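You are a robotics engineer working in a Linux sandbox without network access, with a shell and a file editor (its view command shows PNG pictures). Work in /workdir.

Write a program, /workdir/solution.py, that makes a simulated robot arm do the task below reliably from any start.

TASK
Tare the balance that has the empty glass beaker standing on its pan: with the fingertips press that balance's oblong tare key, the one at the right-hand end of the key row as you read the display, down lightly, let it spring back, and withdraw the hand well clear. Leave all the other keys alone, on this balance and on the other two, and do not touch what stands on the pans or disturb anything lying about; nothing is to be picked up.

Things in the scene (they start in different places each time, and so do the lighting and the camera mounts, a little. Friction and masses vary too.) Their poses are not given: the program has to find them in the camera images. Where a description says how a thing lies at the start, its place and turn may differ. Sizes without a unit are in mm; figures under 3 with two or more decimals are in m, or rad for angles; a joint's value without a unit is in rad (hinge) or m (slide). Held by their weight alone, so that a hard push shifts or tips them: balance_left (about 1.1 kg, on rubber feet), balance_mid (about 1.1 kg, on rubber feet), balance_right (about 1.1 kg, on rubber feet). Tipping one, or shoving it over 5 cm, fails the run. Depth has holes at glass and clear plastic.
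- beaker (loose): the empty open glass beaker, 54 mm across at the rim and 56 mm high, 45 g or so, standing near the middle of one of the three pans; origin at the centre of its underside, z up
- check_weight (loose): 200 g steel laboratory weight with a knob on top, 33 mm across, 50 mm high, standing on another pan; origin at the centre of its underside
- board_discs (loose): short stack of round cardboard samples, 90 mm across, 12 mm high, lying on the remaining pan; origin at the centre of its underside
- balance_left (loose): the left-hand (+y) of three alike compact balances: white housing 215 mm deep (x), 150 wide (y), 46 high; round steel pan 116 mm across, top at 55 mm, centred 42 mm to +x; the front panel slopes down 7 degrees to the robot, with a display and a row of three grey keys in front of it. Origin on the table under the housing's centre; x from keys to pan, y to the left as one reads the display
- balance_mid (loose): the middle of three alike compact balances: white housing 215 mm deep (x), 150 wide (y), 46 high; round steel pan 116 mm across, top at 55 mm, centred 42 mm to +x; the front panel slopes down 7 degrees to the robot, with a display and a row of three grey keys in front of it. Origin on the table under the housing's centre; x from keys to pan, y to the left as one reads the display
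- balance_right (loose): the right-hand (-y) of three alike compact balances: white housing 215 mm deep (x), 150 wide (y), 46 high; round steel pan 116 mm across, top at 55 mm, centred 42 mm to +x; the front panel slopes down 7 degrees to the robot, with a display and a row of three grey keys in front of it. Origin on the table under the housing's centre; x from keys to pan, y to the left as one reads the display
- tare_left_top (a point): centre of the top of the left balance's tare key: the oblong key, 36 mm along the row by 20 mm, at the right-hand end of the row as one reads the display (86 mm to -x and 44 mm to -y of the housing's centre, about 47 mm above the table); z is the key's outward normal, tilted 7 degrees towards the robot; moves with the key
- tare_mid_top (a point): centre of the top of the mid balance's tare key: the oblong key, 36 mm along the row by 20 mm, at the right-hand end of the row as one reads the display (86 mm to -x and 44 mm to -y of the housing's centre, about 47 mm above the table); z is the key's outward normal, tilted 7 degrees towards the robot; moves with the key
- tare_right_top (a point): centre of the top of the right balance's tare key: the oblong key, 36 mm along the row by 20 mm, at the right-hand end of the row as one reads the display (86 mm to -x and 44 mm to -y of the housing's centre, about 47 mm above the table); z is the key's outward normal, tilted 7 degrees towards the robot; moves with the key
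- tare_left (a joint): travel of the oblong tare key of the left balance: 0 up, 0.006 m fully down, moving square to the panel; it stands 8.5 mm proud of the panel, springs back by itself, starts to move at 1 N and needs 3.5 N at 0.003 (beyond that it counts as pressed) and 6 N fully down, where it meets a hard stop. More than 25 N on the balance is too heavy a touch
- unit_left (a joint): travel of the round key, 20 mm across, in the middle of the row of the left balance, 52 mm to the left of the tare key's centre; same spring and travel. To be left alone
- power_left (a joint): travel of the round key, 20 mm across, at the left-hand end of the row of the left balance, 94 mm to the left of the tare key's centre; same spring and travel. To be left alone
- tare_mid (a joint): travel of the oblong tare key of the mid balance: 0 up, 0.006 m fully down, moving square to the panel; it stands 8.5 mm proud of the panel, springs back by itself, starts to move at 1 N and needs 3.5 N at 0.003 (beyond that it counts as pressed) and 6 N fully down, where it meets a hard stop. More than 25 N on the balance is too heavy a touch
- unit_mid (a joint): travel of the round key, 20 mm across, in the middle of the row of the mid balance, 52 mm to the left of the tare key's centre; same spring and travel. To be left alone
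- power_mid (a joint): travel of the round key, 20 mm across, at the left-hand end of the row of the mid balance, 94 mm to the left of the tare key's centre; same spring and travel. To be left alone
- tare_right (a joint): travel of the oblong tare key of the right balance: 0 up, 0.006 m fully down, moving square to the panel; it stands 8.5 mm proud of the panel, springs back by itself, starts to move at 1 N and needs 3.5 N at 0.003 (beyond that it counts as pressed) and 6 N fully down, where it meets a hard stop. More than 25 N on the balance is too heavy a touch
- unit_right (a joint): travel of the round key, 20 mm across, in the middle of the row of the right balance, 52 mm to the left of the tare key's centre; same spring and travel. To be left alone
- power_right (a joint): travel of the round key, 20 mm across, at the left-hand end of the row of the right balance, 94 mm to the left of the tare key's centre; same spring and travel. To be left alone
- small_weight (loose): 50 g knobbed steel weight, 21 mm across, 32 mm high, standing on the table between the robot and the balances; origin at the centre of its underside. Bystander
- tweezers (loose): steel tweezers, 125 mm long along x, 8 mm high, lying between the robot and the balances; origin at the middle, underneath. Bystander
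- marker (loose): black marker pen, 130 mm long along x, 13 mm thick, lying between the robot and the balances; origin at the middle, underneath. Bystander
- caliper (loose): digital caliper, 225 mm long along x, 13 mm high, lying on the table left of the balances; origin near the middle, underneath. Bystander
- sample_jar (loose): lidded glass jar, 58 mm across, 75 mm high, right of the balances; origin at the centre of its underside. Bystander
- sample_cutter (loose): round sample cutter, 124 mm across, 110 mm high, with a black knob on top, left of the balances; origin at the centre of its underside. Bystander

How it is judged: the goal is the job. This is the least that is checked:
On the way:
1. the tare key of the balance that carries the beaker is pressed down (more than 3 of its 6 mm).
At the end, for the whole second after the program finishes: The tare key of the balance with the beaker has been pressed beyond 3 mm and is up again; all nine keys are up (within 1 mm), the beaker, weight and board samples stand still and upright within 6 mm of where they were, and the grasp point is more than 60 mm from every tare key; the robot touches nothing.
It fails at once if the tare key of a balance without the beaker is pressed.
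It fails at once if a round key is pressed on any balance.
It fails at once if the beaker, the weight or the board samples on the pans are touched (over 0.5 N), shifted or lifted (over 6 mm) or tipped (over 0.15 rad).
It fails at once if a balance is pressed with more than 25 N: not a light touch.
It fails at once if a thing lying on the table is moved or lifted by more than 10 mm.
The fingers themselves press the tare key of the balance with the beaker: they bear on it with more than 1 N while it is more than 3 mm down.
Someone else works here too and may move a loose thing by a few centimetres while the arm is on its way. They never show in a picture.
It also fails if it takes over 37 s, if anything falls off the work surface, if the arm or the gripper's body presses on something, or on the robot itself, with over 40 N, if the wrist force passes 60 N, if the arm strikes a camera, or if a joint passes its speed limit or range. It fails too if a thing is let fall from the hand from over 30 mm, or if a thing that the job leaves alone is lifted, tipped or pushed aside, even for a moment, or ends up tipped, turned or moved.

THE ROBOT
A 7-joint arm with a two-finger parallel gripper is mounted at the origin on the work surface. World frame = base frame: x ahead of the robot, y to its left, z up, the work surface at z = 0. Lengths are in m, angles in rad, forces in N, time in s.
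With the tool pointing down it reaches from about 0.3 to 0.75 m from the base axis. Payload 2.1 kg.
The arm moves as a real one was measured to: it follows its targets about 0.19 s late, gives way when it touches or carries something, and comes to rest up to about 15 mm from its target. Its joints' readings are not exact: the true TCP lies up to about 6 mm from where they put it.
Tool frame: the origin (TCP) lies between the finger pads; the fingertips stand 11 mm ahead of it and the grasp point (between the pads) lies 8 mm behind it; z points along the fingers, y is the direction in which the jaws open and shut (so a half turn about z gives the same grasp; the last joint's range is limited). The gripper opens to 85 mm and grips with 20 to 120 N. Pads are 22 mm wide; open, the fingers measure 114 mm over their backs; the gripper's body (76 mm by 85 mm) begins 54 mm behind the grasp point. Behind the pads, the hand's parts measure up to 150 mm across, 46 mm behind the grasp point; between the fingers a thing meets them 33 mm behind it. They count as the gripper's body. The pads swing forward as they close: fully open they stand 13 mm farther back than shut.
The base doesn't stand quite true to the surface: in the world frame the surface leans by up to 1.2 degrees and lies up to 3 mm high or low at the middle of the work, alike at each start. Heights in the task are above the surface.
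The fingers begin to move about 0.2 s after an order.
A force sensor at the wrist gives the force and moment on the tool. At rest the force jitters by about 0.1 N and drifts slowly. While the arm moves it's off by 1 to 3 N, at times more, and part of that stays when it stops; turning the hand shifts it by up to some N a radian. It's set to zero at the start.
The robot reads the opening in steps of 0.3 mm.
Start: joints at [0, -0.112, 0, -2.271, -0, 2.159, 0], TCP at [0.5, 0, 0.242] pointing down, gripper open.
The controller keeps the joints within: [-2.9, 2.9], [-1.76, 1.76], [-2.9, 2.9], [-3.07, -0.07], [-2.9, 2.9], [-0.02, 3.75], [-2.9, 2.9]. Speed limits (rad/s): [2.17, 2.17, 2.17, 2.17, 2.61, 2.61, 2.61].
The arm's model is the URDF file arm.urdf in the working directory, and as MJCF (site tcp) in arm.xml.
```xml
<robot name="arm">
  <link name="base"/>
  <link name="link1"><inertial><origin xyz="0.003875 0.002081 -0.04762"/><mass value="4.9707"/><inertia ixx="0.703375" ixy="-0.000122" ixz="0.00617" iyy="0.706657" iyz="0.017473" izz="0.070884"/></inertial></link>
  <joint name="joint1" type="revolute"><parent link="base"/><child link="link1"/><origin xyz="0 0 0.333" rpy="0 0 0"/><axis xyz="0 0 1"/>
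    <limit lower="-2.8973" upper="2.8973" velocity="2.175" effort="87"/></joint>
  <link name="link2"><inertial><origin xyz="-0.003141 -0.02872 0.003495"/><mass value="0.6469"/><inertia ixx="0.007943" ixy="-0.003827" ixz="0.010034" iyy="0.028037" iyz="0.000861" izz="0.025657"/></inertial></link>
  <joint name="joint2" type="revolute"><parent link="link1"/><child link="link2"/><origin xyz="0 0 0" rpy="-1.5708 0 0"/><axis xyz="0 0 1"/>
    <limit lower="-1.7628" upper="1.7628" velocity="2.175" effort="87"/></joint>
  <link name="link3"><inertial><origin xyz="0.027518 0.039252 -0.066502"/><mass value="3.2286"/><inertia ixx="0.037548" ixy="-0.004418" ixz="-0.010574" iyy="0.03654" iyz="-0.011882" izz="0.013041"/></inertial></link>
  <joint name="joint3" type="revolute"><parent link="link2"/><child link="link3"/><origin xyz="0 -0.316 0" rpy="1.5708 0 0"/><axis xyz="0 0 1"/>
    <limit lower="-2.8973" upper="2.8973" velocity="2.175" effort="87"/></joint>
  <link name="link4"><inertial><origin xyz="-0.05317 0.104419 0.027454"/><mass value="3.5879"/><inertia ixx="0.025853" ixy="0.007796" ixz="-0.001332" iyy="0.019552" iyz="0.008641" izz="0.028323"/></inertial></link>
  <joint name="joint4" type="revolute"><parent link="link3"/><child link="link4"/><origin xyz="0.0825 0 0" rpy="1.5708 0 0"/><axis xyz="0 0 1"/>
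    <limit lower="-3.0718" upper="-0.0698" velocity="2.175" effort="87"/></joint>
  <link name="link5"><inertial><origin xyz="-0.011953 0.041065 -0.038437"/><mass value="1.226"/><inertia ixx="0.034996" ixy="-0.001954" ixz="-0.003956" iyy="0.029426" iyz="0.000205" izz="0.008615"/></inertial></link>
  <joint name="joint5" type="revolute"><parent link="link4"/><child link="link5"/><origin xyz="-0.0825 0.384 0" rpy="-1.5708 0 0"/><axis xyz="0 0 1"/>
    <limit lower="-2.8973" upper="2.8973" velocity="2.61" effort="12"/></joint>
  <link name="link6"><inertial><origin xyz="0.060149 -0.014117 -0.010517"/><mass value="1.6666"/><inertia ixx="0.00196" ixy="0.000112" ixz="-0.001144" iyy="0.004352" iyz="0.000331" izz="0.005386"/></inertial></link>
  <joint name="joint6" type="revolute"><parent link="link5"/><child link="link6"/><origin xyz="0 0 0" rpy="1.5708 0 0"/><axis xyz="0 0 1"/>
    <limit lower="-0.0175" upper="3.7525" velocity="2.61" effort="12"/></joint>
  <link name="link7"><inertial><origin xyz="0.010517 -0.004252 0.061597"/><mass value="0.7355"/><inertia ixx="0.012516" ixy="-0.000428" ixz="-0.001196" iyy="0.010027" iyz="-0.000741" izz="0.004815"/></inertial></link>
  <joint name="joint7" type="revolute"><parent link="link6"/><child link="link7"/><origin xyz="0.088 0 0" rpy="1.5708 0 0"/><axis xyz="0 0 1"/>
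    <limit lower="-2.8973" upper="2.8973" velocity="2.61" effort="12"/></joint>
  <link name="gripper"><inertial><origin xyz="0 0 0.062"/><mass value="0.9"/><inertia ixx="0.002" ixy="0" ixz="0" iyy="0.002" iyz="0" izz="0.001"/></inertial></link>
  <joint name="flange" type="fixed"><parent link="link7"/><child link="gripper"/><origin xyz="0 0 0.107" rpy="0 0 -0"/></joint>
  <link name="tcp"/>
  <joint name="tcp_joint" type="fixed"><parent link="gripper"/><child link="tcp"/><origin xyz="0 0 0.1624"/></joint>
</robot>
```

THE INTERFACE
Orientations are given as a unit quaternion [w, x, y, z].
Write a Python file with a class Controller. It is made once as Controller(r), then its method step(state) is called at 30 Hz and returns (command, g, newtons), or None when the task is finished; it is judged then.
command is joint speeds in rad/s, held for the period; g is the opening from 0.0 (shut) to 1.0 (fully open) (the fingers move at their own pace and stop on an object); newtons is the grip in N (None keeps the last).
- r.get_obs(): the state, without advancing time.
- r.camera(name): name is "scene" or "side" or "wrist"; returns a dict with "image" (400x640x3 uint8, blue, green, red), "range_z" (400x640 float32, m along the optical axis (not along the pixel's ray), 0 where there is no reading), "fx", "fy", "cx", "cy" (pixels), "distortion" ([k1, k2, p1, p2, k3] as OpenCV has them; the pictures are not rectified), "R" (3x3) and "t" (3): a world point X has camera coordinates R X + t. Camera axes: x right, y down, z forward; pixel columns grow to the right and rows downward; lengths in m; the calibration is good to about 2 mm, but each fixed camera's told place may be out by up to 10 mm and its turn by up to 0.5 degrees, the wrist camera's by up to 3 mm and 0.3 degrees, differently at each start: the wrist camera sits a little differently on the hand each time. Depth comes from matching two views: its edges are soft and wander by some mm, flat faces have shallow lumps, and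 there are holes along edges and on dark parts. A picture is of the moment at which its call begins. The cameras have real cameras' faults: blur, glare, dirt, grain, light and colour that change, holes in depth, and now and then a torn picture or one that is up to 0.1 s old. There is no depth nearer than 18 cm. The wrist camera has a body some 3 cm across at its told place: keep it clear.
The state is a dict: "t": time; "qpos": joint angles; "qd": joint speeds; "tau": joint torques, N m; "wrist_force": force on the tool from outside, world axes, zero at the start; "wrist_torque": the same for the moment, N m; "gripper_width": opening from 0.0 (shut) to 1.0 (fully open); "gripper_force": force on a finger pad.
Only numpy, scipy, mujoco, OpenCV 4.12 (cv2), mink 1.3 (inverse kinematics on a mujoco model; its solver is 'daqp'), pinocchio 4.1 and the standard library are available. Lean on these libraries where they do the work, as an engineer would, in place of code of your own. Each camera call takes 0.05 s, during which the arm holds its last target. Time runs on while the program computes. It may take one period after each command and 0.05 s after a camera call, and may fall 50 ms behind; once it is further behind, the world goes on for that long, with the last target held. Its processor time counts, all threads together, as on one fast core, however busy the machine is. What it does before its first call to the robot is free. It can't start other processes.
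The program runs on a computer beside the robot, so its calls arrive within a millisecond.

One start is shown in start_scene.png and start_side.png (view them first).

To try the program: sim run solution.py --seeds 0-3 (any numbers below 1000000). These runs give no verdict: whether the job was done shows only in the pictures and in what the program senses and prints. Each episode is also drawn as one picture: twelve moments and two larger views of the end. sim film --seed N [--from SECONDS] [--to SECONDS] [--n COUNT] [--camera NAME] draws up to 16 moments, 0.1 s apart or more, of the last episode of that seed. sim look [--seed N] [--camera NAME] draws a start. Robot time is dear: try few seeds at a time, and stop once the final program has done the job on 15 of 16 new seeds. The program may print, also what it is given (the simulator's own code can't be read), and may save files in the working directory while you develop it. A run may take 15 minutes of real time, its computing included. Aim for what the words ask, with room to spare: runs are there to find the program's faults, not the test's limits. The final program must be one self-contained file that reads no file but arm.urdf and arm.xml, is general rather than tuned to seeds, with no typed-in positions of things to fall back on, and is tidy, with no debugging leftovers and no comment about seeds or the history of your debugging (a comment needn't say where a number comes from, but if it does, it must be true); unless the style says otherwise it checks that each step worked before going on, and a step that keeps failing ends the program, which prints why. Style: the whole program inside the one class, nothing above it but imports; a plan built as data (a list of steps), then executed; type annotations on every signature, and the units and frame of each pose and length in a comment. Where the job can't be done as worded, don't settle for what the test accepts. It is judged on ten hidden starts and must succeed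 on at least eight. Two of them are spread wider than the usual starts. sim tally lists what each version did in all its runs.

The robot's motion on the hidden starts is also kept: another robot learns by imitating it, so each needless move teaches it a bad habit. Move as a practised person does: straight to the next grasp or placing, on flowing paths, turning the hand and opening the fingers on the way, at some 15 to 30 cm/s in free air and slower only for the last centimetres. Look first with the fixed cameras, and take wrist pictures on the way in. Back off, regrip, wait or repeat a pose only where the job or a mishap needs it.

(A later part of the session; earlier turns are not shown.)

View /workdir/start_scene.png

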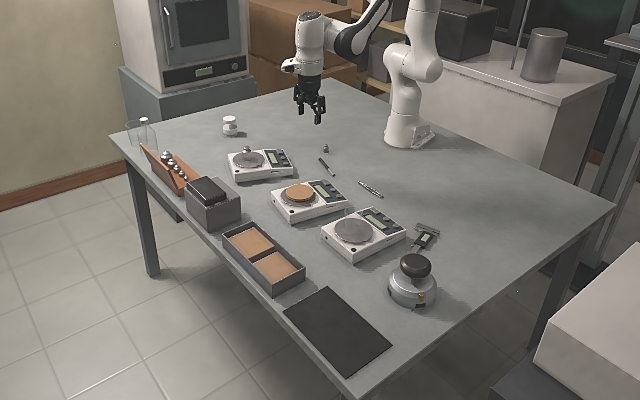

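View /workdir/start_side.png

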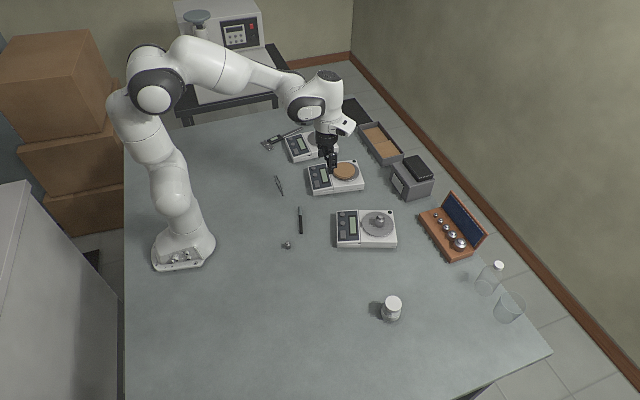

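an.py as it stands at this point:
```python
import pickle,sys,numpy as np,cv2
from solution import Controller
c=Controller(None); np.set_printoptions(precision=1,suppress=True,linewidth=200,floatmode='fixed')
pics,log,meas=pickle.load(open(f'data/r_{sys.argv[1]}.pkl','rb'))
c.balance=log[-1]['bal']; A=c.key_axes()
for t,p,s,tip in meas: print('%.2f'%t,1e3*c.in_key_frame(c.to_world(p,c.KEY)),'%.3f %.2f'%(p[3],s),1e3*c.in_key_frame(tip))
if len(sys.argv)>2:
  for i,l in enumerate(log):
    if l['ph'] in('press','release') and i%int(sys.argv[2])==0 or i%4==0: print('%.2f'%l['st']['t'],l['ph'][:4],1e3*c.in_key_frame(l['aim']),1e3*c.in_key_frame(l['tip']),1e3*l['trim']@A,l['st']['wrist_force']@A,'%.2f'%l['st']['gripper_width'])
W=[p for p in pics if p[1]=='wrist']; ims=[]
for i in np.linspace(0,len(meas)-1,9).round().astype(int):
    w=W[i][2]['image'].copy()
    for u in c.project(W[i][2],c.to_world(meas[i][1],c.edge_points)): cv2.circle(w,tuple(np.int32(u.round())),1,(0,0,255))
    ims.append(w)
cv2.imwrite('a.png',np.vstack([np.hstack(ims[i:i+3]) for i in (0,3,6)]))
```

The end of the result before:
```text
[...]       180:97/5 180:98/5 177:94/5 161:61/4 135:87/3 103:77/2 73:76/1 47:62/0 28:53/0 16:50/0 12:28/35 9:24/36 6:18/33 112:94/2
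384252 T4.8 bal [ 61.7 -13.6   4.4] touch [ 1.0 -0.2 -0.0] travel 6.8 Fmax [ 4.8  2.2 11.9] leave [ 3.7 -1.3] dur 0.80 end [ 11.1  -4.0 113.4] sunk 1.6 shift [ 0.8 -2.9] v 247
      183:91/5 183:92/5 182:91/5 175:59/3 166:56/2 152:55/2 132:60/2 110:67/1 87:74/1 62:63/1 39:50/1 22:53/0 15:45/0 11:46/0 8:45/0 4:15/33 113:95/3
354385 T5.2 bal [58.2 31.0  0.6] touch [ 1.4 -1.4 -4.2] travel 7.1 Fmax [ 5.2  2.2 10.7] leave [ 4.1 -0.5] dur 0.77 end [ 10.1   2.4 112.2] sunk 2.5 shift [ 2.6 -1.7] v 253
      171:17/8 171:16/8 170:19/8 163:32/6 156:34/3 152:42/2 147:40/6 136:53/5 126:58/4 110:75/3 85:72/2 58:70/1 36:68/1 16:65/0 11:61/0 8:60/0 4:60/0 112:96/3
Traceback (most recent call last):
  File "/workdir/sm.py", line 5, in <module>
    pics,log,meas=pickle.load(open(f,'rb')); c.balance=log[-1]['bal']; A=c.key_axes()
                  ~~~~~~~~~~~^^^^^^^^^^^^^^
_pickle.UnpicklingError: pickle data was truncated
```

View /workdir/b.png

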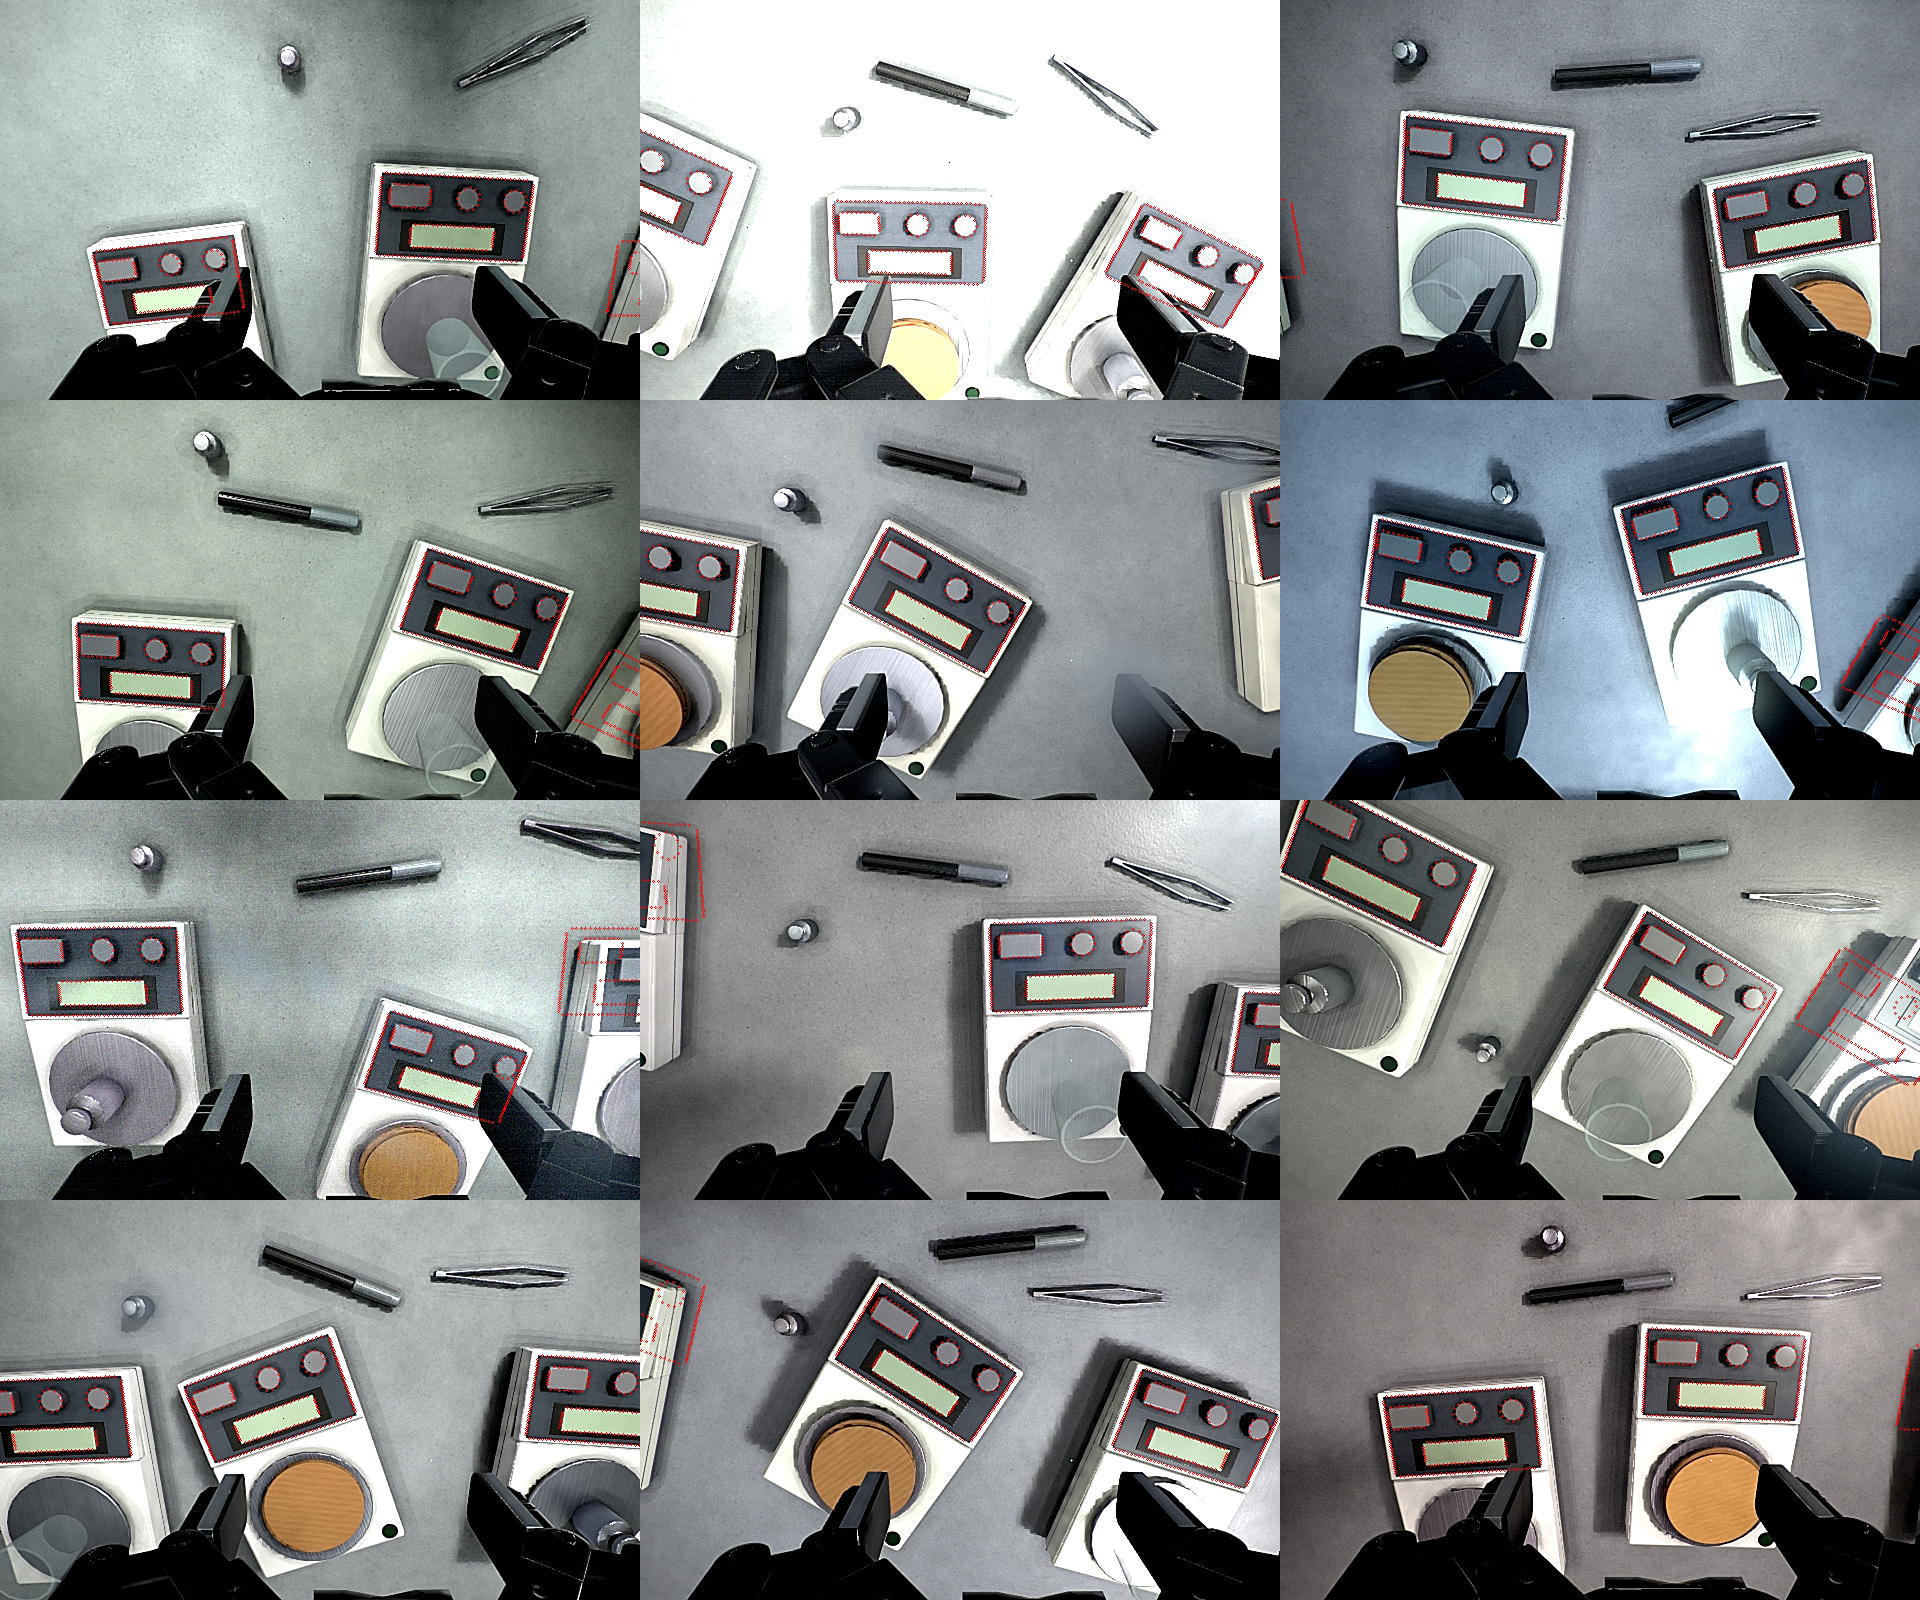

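```bash
cd /workdir; ls -la data/r_353407.pkl; rm data/r_353407.pkl; python an.py 370566; sim film --seed 7 --from 1.5 --to 9 --n 16 --camera wrist | tee o2; cp $(grep -o '/workdir/pics/[a-z_0-9]*.png' o2|head -1) b.png
```

View /workdir/a.png

View /workdir/b.png

```text
-rw-r--r-- 1 agent agent 67108864 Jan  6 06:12 data/r_353407.pkl
0.42 [-0.9 -5.6 -2.4] -0.313 0.82 [  52.0 -164.3  168.6]
0.61 [-0.7 -5.8 -2.5] -0.311 0.86 [  51.9 -164.3  168.6]
0.79 [-0.5 -5.5 -2.4] -0.302 0.82 [  51.5 -158.5  168.7]
0.97 [-0.5 -6.2 -1.9] -0.313 0.51 [  46.4 -131.7  162.6]
1.16 [ 0.0 -4.7 -1.3] -0.312 0.51 [ 31.2 -94.2 150.5]
1.34 [ 0.3 -2.7 -0.6] -0.313 0.64 [ 16.9 -61.1 134.1]
1.52 [ 0.3 -0.9 -0.1] -0.312 0.85 [  7.3 -35.9 114.6]
1.71 [-0.0  0.0  0.0] -0.313 0.83 [  0.6 -19.3  92.5]
1.89 [-0.3  0.7  0.1] -0.310 0.74 [-3.6 -9.3 68.3]
2.08 [-28.8 -22.1  -1.3] -0.294 0.20 [-4.2 -5.1 44.7]
2.26 [-27.5 -23.2  -0.7] -0.321 0.16 [-2.8 -2.8 26.4]
2.44 [-27.9 -22.4  -1.9] -0.280 0.22 [-1.1 -1.4 15.3]
2.62 [-33.6 -23.3  -0.8] -0.349 0.25 [ 0.4 -0.6 10.9]
2.81 [-25.4 -23.9  -0.6] -0.325 0.29 [ 1.2 -0.4  7.9]
2.99 [-25.4 -24.3   3.1] -0.309 0.31 [ 1.2 -0.6  4.2]
4.74 [0.5 0.3 0.3] -0.314 0.89 [  8.0   4.5 112.0]
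picture: /workdir/pics/part_0_7.png
```

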